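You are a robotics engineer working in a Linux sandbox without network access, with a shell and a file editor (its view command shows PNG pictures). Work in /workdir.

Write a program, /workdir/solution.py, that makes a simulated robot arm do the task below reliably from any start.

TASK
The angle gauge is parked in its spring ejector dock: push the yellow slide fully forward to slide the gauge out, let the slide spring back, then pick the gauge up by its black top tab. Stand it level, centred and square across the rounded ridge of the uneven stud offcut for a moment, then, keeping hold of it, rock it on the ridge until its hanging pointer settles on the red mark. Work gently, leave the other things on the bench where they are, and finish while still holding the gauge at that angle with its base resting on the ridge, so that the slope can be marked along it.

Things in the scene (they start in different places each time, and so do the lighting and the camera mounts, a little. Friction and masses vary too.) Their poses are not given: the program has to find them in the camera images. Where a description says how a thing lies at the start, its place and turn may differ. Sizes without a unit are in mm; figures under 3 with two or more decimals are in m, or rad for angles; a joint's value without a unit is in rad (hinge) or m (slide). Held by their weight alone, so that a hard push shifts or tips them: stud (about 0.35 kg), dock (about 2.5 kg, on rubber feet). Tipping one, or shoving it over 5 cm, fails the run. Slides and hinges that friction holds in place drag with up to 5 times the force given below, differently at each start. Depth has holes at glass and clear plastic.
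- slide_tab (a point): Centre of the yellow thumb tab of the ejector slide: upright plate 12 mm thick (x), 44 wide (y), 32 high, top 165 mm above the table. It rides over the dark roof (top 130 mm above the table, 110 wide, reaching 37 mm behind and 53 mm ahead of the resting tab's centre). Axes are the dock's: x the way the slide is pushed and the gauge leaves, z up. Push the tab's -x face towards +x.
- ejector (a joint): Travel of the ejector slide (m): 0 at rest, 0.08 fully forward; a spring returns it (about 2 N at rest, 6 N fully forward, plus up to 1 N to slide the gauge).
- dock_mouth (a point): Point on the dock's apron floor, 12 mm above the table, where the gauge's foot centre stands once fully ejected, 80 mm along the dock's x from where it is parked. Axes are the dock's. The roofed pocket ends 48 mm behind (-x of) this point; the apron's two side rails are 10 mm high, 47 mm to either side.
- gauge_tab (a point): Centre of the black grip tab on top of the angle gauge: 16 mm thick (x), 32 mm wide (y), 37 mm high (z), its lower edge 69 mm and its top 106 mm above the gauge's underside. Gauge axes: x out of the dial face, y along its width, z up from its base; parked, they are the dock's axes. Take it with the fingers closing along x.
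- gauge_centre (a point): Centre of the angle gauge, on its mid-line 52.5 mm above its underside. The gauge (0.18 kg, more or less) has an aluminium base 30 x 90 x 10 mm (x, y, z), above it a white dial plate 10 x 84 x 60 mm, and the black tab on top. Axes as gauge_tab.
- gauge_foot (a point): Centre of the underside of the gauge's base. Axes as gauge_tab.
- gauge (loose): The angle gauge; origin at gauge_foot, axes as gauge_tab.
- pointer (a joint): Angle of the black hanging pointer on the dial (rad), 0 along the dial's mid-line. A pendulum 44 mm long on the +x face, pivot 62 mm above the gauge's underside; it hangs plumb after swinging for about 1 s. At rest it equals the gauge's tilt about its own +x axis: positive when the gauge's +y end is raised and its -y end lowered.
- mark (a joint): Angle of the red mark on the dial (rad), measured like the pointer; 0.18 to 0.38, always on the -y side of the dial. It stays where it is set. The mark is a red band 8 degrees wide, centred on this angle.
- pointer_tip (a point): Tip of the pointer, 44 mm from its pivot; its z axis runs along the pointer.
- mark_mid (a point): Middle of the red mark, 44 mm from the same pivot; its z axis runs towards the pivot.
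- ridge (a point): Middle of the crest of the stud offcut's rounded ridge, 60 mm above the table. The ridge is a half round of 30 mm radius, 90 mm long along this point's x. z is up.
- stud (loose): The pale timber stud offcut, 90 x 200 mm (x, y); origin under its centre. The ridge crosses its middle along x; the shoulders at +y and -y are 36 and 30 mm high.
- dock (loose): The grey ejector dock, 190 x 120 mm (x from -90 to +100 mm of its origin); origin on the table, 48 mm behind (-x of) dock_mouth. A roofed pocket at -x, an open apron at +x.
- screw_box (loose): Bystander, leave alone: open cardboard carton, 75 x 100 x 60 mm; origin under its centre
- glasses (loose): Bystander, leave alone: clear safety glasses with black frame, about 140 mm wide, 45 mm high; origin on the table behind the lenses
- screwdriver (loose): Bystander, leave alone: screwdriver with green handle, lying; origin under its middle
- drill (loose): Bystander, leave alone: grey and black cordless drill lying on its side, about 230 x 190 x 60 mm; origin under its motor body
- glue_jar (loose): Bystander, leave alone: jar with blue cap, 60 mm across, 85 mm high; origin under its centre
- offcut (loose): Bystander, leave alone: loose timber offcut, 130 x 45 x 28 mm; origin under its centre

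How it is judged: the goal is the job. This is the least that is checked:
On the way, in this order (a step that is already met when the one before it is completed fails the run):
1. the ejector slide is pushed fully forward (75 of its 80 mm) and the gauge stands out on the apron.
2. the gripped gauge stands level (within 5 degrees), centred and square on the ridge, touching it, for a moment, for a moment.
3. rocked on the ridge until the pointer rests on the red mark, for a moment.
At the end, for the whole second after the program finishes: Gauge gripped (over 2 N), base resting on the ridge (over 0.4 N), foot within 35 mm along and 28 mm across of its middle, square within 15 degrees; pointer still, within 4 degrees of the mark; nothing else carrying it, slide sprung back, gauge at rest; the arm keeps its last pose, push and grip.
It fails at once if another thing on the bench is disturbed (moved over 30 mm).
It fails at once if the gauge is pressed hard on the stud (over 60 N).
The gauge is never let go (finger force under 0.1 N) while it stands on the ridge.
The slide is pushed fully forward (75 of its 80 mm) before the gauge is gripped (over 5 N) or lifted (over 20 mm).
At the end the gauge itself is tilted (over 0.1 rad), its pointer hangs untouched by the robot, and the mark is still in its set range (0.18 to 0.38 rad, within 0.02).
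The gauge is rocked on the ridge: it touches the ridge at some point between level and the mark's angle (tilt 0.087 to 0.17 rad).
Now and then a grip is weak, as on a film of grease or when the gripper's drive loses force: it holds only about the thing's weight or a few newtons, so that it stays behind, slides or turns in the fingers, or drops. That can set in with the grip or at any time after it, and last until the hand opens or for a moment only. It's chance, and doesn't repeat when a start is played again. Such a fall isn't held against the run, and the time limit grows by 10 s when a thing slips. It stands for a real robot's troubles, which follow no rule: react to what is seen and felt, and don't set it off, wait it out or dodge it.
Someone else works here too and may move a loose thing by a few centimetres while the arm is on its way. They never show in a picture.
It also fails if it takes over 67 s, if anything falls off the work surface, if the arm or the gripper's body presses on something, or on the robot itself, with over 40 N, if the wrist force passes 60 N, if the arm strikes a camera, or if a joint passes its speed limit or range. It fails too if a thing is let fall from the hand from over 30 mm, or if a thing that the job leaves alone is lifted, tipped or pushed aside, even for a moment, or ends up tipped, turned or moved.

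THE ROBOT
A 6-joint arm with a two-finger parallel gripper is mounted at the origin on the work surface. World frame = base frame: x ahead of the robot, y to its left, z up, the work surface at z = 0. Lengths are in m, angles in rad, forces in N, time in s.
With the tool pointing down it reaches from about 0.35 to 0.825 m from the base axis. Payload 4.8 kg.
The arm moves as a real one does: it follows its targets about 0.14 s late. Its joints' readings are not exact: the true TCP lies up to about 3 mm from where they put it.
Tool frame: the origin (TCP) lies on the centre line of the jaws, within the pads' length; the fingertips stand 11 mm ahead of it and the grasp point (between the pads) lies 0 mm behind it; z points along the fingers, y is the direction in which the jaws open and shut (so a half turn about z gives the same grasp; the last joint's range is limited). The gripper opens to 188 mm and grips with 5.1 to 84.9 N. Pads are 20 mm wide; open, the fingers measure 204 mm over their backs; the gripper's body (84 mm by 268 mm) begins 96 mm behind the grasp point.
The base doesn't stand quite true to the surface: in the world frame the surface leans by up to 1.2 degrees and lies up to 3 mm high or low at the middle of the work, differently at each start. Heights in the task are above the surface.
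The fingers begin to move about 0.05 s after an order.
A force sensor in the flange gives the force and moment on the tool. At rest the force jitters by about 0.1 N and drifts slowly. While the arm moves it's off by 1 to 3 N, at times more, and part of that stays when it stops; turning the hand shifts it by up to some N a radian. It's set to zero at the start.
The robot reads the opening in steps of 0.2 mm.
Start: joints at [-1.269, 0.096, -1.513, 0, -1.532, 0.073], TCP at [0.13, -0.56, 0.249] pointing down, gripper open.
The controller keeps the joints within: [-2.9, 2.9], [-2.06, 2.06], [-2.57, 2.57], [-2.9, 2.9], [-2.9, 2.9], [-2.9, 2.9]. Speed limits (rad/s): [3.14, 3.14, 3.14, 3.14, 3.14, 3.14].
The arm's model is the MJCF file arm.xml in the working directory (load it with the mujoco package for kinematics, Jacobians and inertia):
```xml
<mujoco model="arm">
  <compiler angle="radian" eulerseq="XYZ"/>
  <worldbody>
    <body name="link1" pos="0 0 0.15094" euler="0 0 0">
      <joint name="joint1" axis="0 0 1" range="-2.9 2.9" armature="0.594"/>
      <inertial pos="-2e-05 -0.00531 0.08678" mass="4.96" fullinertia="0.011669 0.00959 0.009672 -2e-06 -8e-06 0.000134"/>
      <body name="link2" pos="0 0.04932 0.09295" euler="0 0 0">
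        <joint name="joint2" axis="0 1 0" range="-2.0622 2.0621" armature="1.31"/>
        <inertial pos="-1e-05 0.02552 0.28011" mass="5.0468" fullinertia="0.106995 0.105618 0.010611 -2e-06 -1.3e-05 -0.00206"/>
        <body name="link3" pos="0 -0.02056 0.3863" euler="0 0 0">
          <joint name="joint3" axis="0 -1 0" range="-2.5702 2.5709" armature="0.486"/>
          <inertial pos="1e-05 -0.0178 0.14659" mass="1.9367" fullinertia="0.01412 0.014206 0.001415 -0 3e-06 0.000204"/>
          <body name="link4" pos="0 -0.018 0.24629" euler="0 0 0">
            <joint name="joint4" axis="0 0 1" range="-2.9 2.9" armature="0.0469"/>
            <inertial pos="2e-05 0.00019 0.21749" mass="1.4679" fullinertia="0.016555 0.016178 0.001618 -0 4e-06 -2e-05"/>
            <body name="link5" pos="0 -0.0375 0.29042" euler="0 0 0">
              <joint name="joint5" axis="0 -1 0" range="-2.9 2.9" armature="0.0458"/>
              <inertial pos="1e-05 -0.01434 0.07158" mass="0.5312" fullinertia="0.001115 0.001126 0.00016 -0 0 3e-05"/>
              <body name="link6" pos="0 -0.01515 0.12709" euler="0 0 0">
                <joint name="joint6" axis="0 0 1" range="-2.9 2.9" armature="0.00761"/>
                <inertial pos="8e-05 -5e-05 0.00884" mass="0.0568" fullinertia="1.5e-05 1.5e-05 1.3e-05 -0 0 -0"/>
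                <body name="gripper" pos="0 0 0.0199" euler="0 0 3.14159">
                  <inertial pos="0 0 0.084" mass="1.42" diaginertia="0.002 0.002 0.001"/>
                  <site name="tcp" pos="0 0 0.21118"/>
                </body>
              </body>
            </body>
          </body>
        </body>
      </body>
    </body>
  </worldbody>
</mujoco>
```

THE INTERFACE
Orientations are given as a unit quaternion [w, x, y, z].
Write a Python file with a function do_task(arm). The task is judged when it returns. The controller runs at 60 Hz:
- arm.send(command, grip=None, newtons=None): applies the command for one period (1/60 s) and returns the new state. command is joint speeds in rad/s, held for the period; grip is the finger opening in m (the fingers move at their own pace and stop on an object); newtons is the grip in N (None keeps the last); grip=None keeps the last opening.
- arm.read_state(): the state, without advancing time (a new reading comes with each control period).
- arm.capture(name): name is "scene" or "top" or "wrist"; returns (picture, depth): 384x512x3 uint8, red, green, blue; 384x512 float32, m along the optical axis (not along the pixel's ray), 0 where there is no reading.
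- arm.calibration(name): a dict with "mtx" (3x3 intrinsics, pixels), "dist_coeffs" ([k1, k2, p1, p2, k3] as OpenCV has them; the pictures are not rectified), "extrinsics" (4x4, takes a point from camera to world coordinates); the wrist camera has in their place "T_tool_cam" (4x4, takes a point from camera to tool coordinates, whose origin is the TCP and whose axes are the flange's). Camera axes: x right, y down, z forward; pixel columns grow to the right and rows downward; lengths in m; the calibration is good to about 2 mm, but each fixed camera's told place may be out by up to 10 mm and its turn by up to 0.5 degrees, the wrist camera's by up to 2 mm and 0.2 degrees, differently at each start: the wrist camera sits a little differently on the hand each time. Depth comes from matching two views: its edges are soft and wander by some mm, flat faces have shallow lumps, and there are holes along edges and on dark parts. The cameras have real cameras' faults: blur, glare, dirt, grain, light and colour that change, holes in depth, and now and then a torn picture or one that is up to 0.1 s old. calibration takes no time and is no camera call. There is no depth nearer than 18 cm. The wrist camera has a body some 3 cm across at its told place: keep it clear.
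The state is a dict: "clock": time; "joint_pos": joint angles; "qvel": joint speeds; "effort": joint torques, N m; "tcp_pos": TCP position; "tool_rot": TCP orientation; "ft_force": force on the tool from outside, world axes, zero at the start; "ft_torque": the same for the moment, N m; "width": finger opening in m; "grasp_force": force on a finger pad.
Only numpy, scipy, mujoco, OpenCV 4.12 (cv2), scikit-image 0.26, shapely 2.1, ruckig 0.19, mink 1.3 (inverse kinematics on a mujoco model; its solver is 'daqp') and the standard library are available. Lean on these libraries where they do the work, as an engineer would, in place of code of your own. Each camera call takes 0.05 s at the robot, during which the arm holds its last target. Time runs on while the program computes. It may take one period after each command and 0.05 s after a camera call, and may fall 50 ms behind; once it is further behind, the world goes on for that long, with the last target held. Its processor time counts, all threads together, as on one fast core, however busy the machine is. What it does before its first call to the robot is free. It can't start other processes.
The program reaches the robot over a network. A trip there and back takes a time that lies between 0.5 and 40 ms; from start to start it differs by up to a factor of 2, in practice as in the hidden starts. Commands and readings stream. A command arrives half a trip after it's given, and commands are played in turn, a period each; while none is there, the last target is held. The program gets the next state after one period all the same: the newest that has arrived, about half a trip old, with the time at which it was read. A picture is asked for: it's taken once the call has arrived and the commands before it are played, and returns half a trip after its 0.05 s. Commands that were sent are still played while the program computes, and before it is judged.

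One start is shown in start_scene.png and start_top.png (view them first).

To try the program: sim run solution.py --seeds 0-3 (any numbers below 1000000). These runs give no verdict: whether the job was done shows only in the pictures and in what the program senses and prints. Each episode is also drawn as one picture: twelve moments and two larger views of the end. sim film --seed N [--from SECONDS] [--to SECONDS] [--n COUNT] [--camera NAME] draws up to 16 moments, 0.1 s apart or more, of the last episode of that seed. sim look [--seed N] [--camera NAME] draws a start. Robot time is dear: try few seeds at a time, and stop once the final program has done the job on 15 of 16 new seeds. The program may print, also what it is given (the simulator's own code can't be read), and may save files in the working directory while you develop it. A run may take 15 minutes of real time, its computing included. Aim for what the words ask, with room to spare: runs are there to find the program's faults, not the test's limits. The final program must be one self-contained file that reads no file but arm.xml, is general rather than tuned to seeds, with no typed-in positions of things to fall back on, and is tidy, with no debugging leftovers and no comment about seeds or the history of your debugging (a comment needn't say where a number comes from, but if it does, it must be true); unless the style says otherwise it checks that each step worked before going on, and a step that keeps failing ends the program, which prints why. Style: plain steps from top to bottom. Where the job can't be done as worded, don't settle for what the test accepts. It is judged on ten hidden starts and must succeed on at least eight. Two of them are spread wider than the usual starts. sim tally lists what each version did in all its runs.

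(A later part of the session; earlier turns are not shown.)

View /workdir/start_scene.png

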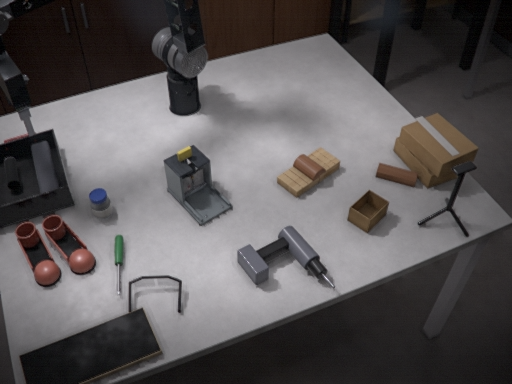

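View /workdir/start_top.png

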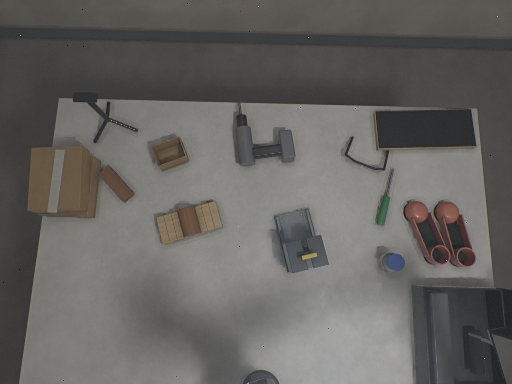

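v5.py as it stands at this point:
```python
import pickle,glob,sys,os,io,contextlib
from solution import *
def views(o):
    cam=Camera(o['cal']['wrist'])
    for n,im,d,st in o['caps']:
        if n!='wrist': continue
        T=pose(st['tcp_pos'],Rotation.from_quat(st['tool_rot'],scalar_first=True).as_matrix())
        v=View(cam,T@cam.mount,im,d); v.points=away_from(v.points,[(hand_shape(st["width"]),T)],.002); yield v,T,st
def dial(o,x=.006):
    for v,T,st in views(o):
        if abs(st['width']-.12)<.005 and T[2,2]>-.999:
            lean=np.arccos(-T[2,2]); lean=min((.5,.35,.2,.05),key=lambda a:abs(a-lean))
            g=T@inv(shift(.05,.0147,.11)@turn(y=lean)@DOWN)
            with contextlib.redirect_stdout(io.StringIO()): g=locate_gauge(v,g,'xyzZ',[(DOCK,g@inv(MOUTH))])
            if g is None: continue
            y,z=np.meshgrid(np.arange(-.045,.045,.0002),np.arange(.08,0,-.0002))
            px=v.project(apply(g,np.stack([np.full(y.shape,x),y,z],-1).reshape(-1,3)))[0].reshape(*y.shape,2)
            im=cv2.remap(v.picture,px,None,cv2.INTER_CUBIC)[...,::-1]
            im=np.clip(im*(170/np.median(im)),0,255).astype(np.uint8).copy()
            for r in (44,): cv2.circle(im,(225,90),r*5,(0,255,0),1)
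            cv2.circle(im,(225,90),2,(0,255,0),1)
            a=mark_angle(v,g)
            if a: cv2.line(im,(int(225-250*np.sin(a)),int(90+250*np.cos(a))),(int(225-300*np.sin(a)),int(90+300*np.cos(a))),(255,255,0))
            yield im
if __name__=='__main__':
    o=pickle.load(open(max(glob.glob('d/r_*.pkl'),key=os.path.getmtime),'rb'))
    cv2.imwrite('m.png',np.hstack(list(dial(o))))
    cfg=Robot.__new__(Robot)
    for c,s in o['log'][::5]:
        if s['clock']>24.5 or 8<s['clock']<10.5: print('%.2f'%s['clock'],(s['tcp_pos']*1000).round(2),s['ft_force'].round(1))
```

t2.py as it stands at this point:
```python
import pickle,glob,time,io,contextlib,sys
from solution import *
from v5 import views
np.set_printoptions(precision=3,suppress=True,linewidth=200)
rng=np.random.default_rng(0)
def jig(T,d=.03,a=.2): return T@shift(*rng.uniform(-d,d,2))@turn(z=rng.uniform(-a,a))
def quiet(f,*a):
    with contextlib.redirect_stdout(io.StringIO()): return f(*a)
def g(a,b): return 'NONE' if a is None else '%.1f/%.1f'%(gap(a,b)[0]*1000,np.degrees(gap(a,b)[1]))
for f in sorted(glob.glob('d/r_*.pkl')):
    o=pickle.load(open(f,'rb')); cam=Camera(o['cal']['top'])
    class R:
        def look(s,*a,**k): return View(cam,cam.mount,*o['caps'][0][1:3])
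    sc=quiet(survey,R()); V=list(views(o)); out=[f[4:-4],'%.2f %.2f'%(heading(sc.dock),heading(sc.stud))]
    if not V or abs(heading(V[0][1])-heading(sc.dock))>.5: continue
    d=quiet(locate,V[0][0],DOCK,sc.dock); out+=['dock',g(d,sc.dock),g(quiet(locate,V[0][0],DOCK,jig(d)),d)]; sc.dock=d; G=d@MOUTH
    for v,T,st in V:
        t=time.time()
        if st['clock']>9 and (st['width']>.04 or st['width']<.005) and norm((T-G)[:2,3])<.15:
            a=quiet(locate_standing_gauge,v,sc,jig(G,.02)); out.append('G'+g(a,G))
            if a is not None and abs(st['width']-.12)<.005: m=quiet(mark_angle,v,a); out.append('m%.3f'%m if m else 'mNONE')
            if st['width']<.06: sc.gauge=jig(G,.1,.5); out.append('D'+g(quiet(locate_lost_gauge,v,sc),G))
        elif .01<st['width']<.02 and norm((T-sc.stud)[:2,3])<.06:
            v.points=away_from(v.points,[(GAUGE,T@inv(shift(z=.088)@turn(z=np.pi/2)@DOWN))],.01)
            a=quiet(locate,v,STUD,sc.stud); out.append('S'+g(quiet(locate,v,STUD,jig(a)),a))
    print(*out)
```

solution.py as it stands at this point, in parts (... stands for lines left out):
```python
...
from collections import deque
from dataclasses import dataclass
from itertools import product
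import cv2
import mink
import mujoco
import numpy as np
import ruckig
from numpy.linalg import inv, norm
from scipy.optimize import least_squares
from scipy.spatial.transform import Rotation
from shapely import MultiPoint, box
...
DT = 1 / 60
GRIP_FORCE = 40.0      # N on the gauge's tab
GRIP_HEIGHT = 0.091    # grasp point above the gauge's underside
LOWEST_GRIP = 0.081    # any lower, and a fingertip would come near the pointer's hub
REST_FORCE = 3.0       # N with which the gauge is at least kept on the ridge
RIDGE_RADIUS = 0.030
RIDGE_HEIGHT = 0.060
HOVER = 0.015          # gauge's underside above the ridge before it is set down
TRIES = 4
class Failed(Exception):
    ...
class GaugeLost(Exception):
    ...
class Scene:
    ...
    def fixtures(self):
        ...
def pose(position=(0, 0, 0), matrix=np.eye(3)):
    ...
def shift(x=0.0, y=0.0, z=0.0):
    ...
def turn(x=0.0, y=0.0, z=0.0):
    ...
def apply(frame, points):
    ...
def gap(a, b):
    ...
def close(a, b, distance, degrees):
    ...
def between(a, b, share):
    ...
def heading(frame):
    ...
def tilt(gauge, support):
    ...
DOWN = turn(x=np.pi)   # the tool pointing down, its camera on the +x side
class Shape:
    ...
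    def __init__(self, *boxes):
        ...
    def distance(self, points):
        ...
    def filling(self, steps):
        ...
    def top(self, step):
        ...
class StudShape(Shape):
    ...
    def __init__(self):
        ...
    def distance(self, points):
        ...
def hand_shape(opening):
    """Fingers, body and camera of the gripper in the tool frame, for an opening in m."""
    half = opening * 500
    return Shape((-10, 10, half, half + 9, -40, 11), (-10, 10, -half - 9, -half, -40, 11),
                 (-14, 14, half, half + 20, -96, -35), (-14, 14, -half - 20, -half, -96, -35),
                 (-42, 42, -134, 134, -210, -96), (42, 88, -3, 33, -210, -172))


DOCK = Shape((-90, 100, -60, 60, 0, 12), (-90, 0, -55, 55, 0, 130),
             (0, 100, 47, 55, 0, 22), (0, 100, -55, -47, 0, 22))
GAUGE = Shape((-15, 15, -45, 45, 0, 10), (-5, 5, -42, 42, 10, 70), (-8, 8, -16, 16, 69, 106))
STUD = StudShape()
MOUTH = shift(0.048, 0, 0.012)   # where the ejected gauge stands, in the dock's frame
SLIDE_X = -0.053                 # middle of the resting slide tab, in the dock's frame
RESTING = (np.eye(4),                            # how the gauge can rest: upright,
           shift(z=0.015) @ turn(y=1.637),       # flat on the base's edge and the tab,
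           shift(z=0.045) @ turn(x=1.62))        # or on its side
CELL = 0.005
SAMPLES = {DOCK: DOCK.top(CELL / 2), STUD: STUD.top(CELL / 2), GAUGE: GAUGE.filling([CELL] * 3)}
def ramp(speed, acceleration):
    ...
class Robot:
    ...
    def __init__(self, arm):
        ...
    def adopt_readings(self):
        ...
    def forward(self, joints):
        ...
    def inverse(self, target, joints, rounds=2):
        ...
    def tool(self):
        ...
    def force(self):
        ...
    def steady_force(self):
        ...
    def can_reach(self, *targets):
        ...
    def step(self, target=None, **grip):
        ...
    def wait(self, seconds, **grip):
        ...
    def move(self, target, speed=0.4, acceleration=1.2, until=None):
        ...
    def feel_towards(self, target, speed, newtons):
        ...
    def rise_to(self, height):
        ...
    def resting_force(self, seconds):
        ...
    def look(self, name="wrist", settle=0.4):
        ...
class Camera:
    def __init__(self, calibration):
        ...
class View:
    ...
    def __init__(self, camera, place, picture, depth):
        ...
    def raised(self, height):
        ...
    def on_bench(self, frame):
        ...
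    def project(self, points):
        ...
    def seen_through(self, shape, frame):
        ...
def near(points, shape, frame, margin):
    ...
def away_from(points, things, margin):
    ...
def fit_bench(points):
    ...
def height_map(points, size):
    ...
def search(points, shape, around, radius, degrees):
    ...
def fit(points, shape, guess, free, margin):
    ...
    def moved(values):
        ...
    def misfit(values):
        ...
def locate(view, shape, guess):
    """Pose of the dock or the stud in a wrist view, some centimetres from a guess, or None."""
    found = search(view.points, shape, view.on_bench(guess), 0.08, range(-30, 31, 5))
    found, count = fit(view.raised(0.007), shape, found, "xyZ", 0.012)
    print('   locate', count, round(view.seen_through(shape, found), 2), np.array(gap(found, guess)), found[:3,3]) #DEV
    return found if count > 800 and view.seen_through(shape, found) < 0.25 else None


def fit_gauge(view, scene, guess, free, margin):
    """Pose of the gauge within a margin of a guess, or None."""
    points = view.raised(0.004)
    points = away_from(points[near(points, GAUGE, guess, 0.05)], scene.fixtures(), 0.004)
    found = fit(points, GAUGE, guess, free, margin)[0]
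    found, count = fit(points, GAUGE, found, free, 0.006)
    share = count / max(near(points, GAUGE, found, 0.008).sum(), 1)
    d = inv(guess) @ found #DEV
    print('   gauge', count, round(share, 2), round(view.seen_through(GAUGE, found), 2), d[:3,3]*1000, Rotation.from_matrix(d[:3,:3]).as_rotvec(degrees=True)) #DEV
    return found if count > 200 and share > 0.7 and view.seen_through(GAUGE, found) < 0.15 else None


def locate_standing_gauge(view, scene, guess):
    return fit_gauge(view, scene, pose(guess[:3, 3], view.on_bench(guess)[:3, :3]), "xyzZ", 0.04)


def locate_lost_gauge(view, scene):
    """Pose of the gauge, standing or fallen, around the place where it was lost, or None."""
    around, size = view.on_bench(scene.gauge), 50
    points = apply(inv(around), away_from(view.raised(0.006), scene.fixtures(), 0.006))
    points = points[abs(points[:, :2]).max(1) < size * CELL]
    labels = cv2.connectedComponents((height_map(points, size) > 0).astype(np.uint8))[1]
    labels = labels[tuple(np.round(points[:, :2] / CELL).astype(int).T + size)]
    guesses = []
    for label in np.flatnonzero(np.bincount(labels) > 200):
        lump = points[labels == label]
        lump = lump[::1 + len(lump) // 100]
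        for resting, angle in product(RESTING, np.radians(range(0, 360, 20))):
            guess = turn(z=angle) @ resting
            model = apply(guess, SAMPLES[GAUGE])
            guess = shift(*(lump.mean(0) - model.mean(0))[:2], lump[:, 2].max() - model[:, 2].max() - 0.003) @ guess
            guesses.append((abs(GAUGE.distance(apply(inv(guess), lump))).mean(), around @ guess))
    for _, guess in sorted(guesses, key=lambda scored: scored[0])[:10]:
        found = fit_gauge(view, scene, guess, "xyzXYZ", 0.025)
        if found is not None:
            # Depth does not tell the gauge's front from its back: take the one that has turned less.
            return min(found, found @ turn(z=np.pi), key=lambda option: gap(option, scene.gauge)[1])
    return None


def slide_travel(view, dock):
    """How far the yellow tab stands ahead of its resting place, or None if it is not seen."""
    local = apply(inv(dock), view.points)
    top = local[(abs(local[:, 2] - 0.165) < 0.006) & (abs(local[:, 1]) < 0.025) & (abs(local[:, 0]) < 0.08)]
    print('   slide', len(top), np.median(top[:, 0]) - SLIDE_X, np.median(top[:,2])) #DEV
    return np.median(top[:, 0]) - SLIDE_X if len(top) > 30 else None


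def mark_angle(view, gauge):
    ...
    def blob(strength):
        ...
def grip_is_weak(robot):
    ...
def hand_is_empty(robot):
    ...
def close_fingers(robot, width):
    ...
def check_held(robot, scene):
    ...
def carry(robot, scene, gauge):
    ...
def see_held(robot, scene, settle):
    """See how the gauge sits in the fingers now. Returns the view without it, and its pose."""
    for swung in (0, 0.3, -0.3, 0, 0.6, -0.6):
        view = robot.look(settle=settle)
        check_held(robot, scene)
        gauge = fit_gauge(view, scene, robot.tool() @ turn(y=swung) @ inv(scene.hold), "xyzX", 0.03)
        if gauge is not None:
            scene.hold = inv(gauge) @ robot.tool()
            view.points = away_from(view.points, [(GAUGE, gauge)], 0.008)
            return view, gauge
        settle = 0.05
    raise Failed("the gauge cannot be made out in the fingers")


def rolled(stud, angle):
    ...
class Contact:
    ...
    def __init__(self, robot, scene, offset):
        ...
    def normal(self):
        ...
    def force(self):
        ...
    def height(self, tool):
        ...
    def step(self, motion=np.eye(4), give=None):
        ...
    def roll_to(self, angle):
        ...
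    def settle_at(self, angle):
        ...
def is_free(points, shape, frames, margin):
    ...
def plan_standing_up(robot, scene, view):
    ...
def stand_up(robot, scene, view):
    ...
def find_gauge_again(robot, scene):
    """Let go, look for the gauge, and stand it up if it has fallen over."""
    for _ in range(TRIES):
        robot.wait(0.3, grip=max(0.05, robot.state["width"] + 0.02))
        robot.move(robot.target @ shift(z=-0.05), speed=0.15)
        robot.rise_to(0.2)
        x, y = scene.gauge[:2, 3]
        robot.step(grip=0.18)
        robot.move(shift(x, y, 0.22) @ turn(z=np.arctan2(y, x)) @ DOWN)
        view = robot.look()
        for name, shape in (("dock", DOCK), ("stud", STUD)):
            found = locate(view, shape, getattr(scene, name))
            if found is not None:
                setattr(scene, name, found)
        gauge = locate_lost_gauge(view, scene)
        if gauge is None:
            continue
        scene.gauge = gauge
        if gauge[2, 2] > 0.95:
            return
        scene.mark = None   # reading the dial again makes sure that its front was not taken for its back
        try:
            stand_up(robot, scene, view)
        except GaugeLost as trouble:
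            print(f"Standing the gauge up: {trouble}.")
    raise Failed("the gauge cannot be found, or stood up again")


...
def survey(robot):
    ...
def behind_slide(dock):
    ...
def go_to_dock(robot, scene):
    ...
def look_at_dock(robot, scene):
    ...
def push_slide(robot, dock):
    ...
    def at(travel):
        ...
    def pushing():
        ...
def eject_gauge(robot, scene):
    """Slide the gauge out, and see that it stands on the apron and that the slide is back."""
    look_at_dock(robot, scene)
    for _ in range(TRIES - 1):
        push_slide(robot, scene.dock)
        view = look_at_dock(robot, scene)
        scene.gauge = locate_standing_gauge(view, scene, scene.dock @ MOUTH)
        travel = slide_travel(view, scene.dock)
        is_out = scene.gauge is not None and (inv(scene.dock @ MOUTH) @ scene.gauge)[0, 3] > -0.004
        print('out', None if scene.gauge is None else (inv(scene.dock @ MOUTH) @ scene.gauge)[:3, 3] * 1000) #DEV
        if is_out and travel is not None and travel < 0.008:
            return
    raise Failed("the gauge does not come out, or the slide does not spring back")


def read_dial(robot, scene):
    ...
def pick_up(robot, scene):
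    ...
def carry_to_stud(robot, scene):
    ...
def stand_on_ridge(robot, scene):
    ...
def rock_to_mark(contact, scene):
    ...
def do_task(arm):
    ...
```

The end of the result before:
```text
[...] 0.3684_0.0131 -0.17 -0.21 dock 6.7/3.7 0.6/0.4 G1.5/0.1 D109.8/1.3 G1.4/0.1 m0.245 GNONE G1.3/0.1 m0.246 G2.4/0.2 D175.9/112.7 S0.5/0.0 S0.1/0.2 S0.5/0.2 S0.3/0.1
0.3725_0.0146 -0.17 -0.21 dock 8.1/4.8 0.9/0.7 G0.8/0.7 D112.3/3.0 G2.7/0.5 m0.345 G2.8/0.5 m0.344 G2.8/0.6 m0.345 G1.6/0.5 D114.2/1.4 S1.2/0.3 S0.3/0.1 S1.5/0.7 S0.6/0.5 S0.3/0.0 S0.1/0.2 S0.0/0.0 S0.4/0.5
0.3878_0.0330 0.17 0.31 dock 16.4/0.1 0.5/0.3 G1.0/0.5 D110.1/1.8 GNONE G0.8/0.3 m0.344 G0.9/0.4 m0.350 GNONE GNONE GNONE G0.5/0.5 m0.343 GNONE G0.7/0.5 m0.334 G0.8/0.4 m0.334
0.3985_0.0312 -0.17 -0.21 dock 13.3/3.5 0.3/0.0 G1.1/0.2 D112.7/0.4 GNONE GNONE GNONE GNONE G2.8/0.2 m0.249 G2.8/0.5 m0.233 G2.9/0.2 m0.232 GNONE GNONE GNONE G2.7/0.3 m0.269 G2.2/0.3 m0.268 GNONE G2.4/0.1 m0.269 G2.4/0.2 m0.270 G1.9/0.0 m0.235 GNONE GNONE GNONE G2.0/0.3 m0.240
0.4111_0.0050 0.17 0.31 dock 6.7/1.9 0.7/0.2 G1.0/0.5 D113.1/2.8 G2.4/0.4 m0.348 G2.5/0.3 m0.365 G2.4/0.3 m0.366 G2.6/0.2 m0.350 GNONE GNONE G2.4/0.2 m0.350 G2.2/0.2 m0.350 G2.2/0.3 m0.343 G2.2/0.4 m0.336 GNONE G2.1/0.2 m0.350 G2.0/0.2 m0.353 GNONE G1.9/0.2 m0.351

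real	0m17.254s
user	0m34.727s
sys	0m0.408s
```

```bash
cd /workdir; python - <<'E'
s=open('solution.py').read()
def rep(a,b):
    global s
    assert a in s,a
    s=s.replace(a,b)
def block(a,b,new):
    global s
    i=s.index(a); j=s.index(b,i) if b else len(s); s=s[:i]+new+s[j:]
rep("DOCK = Shape((-90, 100, -60, 60, 0, 12), (-90, 0, -55, 55, 0, 130),","DOCK = Shape((-90, 100, -60, 60, 0, 12), (-90, 0, -55, 55, 0, 130), (-59, -47, -22, 22, 130, 165),")
block("def fit_gauge","def slide_travel",'''def fit_gauge(view, points, guess, free):
    """Pose of the gauge fitted to points near a guess, or None if it does not explain them."""
    found = fit(points, GAUGE, guess, free, 0.03)[0]
    found, count = fit(points, GAUGE, found, free, 0.006)
    share = count / max(near(points, GAUGE, found, 0.015).sum(), 1)
    d = inv(guess) @ found #DEV
    print('   gauge', count, round(share, 2), round(view.seen_through(GAUGE, found), 2), d[:3,3]*1000, Rotation.from_matrix(d[:3,:3]).as_rotvec(degrees=True)) #DEV
    return found if count > 300 and share > 0.7 and view.seen_through(GAUGE, found) < 0.15 else None


def loose_points(view, scene):
    """The points that are neither bench, dock nor stud."""
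    return away_from(view.raised(0.005), scene.fixtures(), 0.005)


def locate_gauge(view, scene, expected, anyhow=False):
    """Pose of the gauge standing near where it is expected or, with `anyhow`, lying about; or None."""
    around, size = view.on_bench(expected), 50 if anyhow else 22
    loose = loose_points(view, scene)
    points = apply(inv(around), loose)
    points = points[abs(points[:, :2]).max(1) < size * CELL]
    labels = cv2.connectedComponents((height_map(points, size) > 0).astype(np.uint8))[1]
    labels = labels[tuple(np.round(points[:, :2] / CELL).astype(int).T + size)]
    guesses = []
    for label in np.flatnonzero(np.bincount(labels) > 200):
        lump = points[labels == label]
        middle, top = lump[:, :2].mean(0), np.percentile(lump[:, 2], 99)
        lump = lump[::1 + len(lump) // 100]
        for resting, angle in product(RESTING if anyhow else RESTING[:1], np.radians(range(0, 360, 15))):
            model = apply(turn(z=angle) @ resting, SAMPLES[GAUGE])
            guess = shift(*middle - model[:, :2].mean(0), top - model[:, 2].max() - 0.002) @ turn(z=angle) @ resting
            guesses.append((abs(GAUGE.distance(apply(inv(guess), lump))).mean(), around @ guess))
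    for _, guess in sorted(guesses, key=lambda scored: scored[0])[:10]:
        found = fit_gauge(view, loose, guess, "xyzXYZ" if anyhow else "xyzZ")
        if found is not None:
            # Depth does not tell the gauge's front from its back: take the one that has turned less.
            return min(found, found @ turn(z=np.pi), key=lambda option: gap(option, expected)[1])
    return None


''')
rep("locate_lost_gauge(view, scene)","locate_gauge(view, scene, scene.gauge, anyhow=True)")
rep("locate_standing_gauge","locate_gauge")
rep('fit_gauge(view, scene, robot.tool() @ turn(y=swung) @ inv(scene.hold), "xyzX", 0.03)','fit_gauge(view, loose_points(view, scene), robot.tool() @ turn(y=swung) @ inv(scene.hold), "xyzX")')
open('solution.py','w').write(s)
s=open('t2.py').read()
s=s.replace("locate_standing_gauge,v,sc,jig(G,.02)","locate_gauge,v,sc,jig(G)").replace("locate_lost_gauge,v,sc","locate_gauge,v,sc,sc.gauge,True")
s=s.replace("            v.points=away_from","            H=T@inv(shift(z=.088)@turn(z=np.pi/2)@DOWN); out.append('H'+g(quiet(fit_gauge,v,loose_points(v,sc),H@shift(0,0,.088)@turn(x=rng.uniform(-.2,.2))@shift(0,0,rng.uniform(-.1,-.08)),'xyzX'),H))\n            v.points=away_from")
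open('t2.py','w').write(s)
s=open('v5.py').read()
s=s.replace("g=locate_gauge(v,g,'xyzZ',[(DOCK,g@inv(MOUTH))])","g=locate_gauge(v,Scene(None,g@inv(MOUTH),shift(5)),g)")
s=s[:s.index("if __name__")]+'''if __name__=='__main__':
    rows=[]
    for k in sys.argv[1:]:
        r=list(dial(pickle.load(open(f'd/r_{k}.pkl','rb'))))[::5]
        rows.append(np.hstack(r+[r[0]*0]*(4-len(r))))
    cv2.imwrite('m.png',np.vstack(rows))
'''
open('v5.py','w').write(s)
E
time python t2.py; python v5.py 0.3985_0.0312 0.4111_0.0050 0.3402_-0.0077 | awk 'NR%5==1'
```

View /workdir/m.png

```text
0.3402_-0.0077 -0.17 0.21 dock 8.1/0.9 0.6/0.4 G2.0/0.1 D2.3/0.6 G2.0/0.1 m0.238 G2.0/0.0 m0.238 G1.9/0.1 m0.243 G2.0/0.0 m0.242 G1.9/0.1 m0.242 G1.8/0.1 m0.230 G1.7/0.3 m0.229 G1.7/0.0 m0.228 G1.8/0.0 m0.230 G1.7/0.2 m0.231 G1.5/0.1 m0.231 G1.6/0.0 m0.231 G11.4/0.2 mNONE G1.5/0.1 m0.232 G1.6/0.0 m0.231 G1.4/0.1 m0.226 GNONE G1.4/0.0 m0.225 G1.5/0.1 m0.224 G1.5/0.0 m0.224
0.3585_0.0151 0.00 -0.21 dock 11.6/2.4 0.5/0.3 G1.3/0.8 D1.1/1.0 G2.0/0.4 m0.277 G2.0/0.4 m0.272 G1.8/0.6 m0.279 GNONE DNONE H1.2/0.1 S0.1/0.1 H1.3/0.2 S0.5/0.0 HNONE S0.4/0.1 H1.2/0.0 S0.7/0.3
0.3664_0.0214 -0.17 0.31 dock 14.0/1.5 0.6/1.2 G2.2/1.0 DNONE G1.4/0.6 m0.247 G1.1/0.5 m0.251 G1.3/0.2 m0.246 GNONE DNONE H0.5/0.1 S0.3/0.1 H0.7/0.4 S0.3/0.2 H0.6/0.4 S0.1/0.0 H0.8/0.4 S0.2/0.0 H0.9/0.5 S0.2/0.1
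0.3684_0.0131 -0.17 -0.21 dock 5.9/3.9 0.5/0.5 G1.5/0.3 D1.7/0.4 G1.5/0.4 m0.245 G2.2/0.3 m0.246 G1.9/0.3 m0.245 G2.9/0.4 D195.2/130.5 H1.1/0.1 S0.3/0.2 H1.0/0.2 S0.1/0.0 H0.8/0.0 S0.1/0.2 H1.1/0.1 S0.4/0.2
0.3725_0.0146 -0.17 -0.21 dock 8.6/4.4 0.3/0.3 G1.2/0.3 D1.5/0.4 G3.1/0.1 m0.345 G3.4/0.2 m0.344 G3.2/0.1 m0.345 GNONE DNONE HNONE S0.6/0.1 H7.2/5.1 S0.0/0.1 HNONE S0.8/0.3 HNONE S0.2/0.1 HNONE S0.1/0.3 HNONE S0.1/0.0 HNONE S0.7/0.0 HNONE S0.2/0.6
0.3878_0.0330 0.17 0.31 dock 15.4/0.9 0.5/0.8 G1.5/0.4 D1.5/0.4 G0.9/0.6 m0.339 G0.8/0.7 m0.345 GNONE G0.8/0.5 m0.345 G0.7/0.6 m0.346 G1.0/0.5 m0.340 G1.3/0.4 m0.344 G0.8/0.6 m0.338 G0.9/0.3 m0.333 G1.2/0.4 m0.334
0.3985_0.0312 -0.17 -0.21 dock 12.5/3.4 0.1/0.2 G2.1/0.3 D2.2/0.3 G3.2/0.1 m0.250 G2.9/0.2 m0.253 G3.2/0.1 m0.251 G2.9/0.2 m0.251 G3.1/0.2 m0.249 G2.9/0.5 m0.228 G3.2/0.2 m0.234 G3.1/0.3 m0.234 G2.8/0.3 m0.232 G2.7/0.3 m0.227 G2.8/0.3 m0.269 G2.9/0.2 m0.267 G2.6/0.2 m0.269 G2.7/0.1 m0.268 G2.7/0.1 m0.271 G2.4/0.1 m0.234 G11.5/0.2 mNONE G2.5/0.2 m0.235 G2.6/0.2 m0.241 G2.3/0.1 m0.239
0.4111_0.0050 0.17 0.31 dock 5.2/2.2 0.3/0.1 G2.1/0.9 D2.0/0.8 G2.7/0.7 m0.348 G2.7/0.6 m0.364 G2.7/0.7 m0.366 G2.9/0.5 m0.354 G2.8/0.5 m0.361 G2.9/0.7 m0.341 G2.7/0.5 m0.348 G2.7/0.5 m0.348 G2.7/0.7 m0.343 G2.7/0.6 m0.339 G2.6/0.4 m0.346 G2.5/0.6 m0.346 GNONE G2.6/0.4 m0.354 G2.6/0.4 m0.352
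   mark 0.26991665 0.40840697 -0.0005218301928661094 -0.010052865573386296 0.03841153687468709 0.25074888984026833
   mark 0.33870488 0.30091953 -0.0015895312729815978 -0.010553231966208478 0.038702122256918936 0.23372976053765668
   mark 0.208901 0.32770061 -3.669857565593984e-05 -0.010650914417945316 0.03999573004097068 0.26860189704219617
   mark 0.2806007 0.27266264 -0.0007829656843140769 -0.009871242561088244 0.03915405960358527 0.23425235576268477
   mark 0.2581924 0.3579471 -0.001768185094730748 -0.01568198356792864 0.04032565103695837 0.35227706474467424
   mark 0.25564125 0.32089972 -0.001679246209521326 -0.014825231506361992 0.03951026604346098 0.3391899237350644
   mark 0.2170221 0.26657748 -0.002053400941656221 -0.01520551479888475 0.03858216369973837 0.3478590306365941
   mark 0.38519594 0.6769333 -9.39550581269291e-05 -0.009583782396947347 0.04016618690127051 0.23851927667680317
   mark 0.45006752 0.6545913 -0.0004254751481783848 -0.009527894396776234 0.04020066038607924 0.22840539384897474
   mark 0.45456555 0.5932758 -0.0012075736463555953 -0.01043359216609389 0.0403106409076179 0.23091982519837082
   mark 0.49243787 0.49615908 -0.0019696298895936193 -0.010966043751643655 0.04054764801432359 0.22373456344608092

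real	0m29.709s
user	0m48.408s
sys	0m0.528s
```

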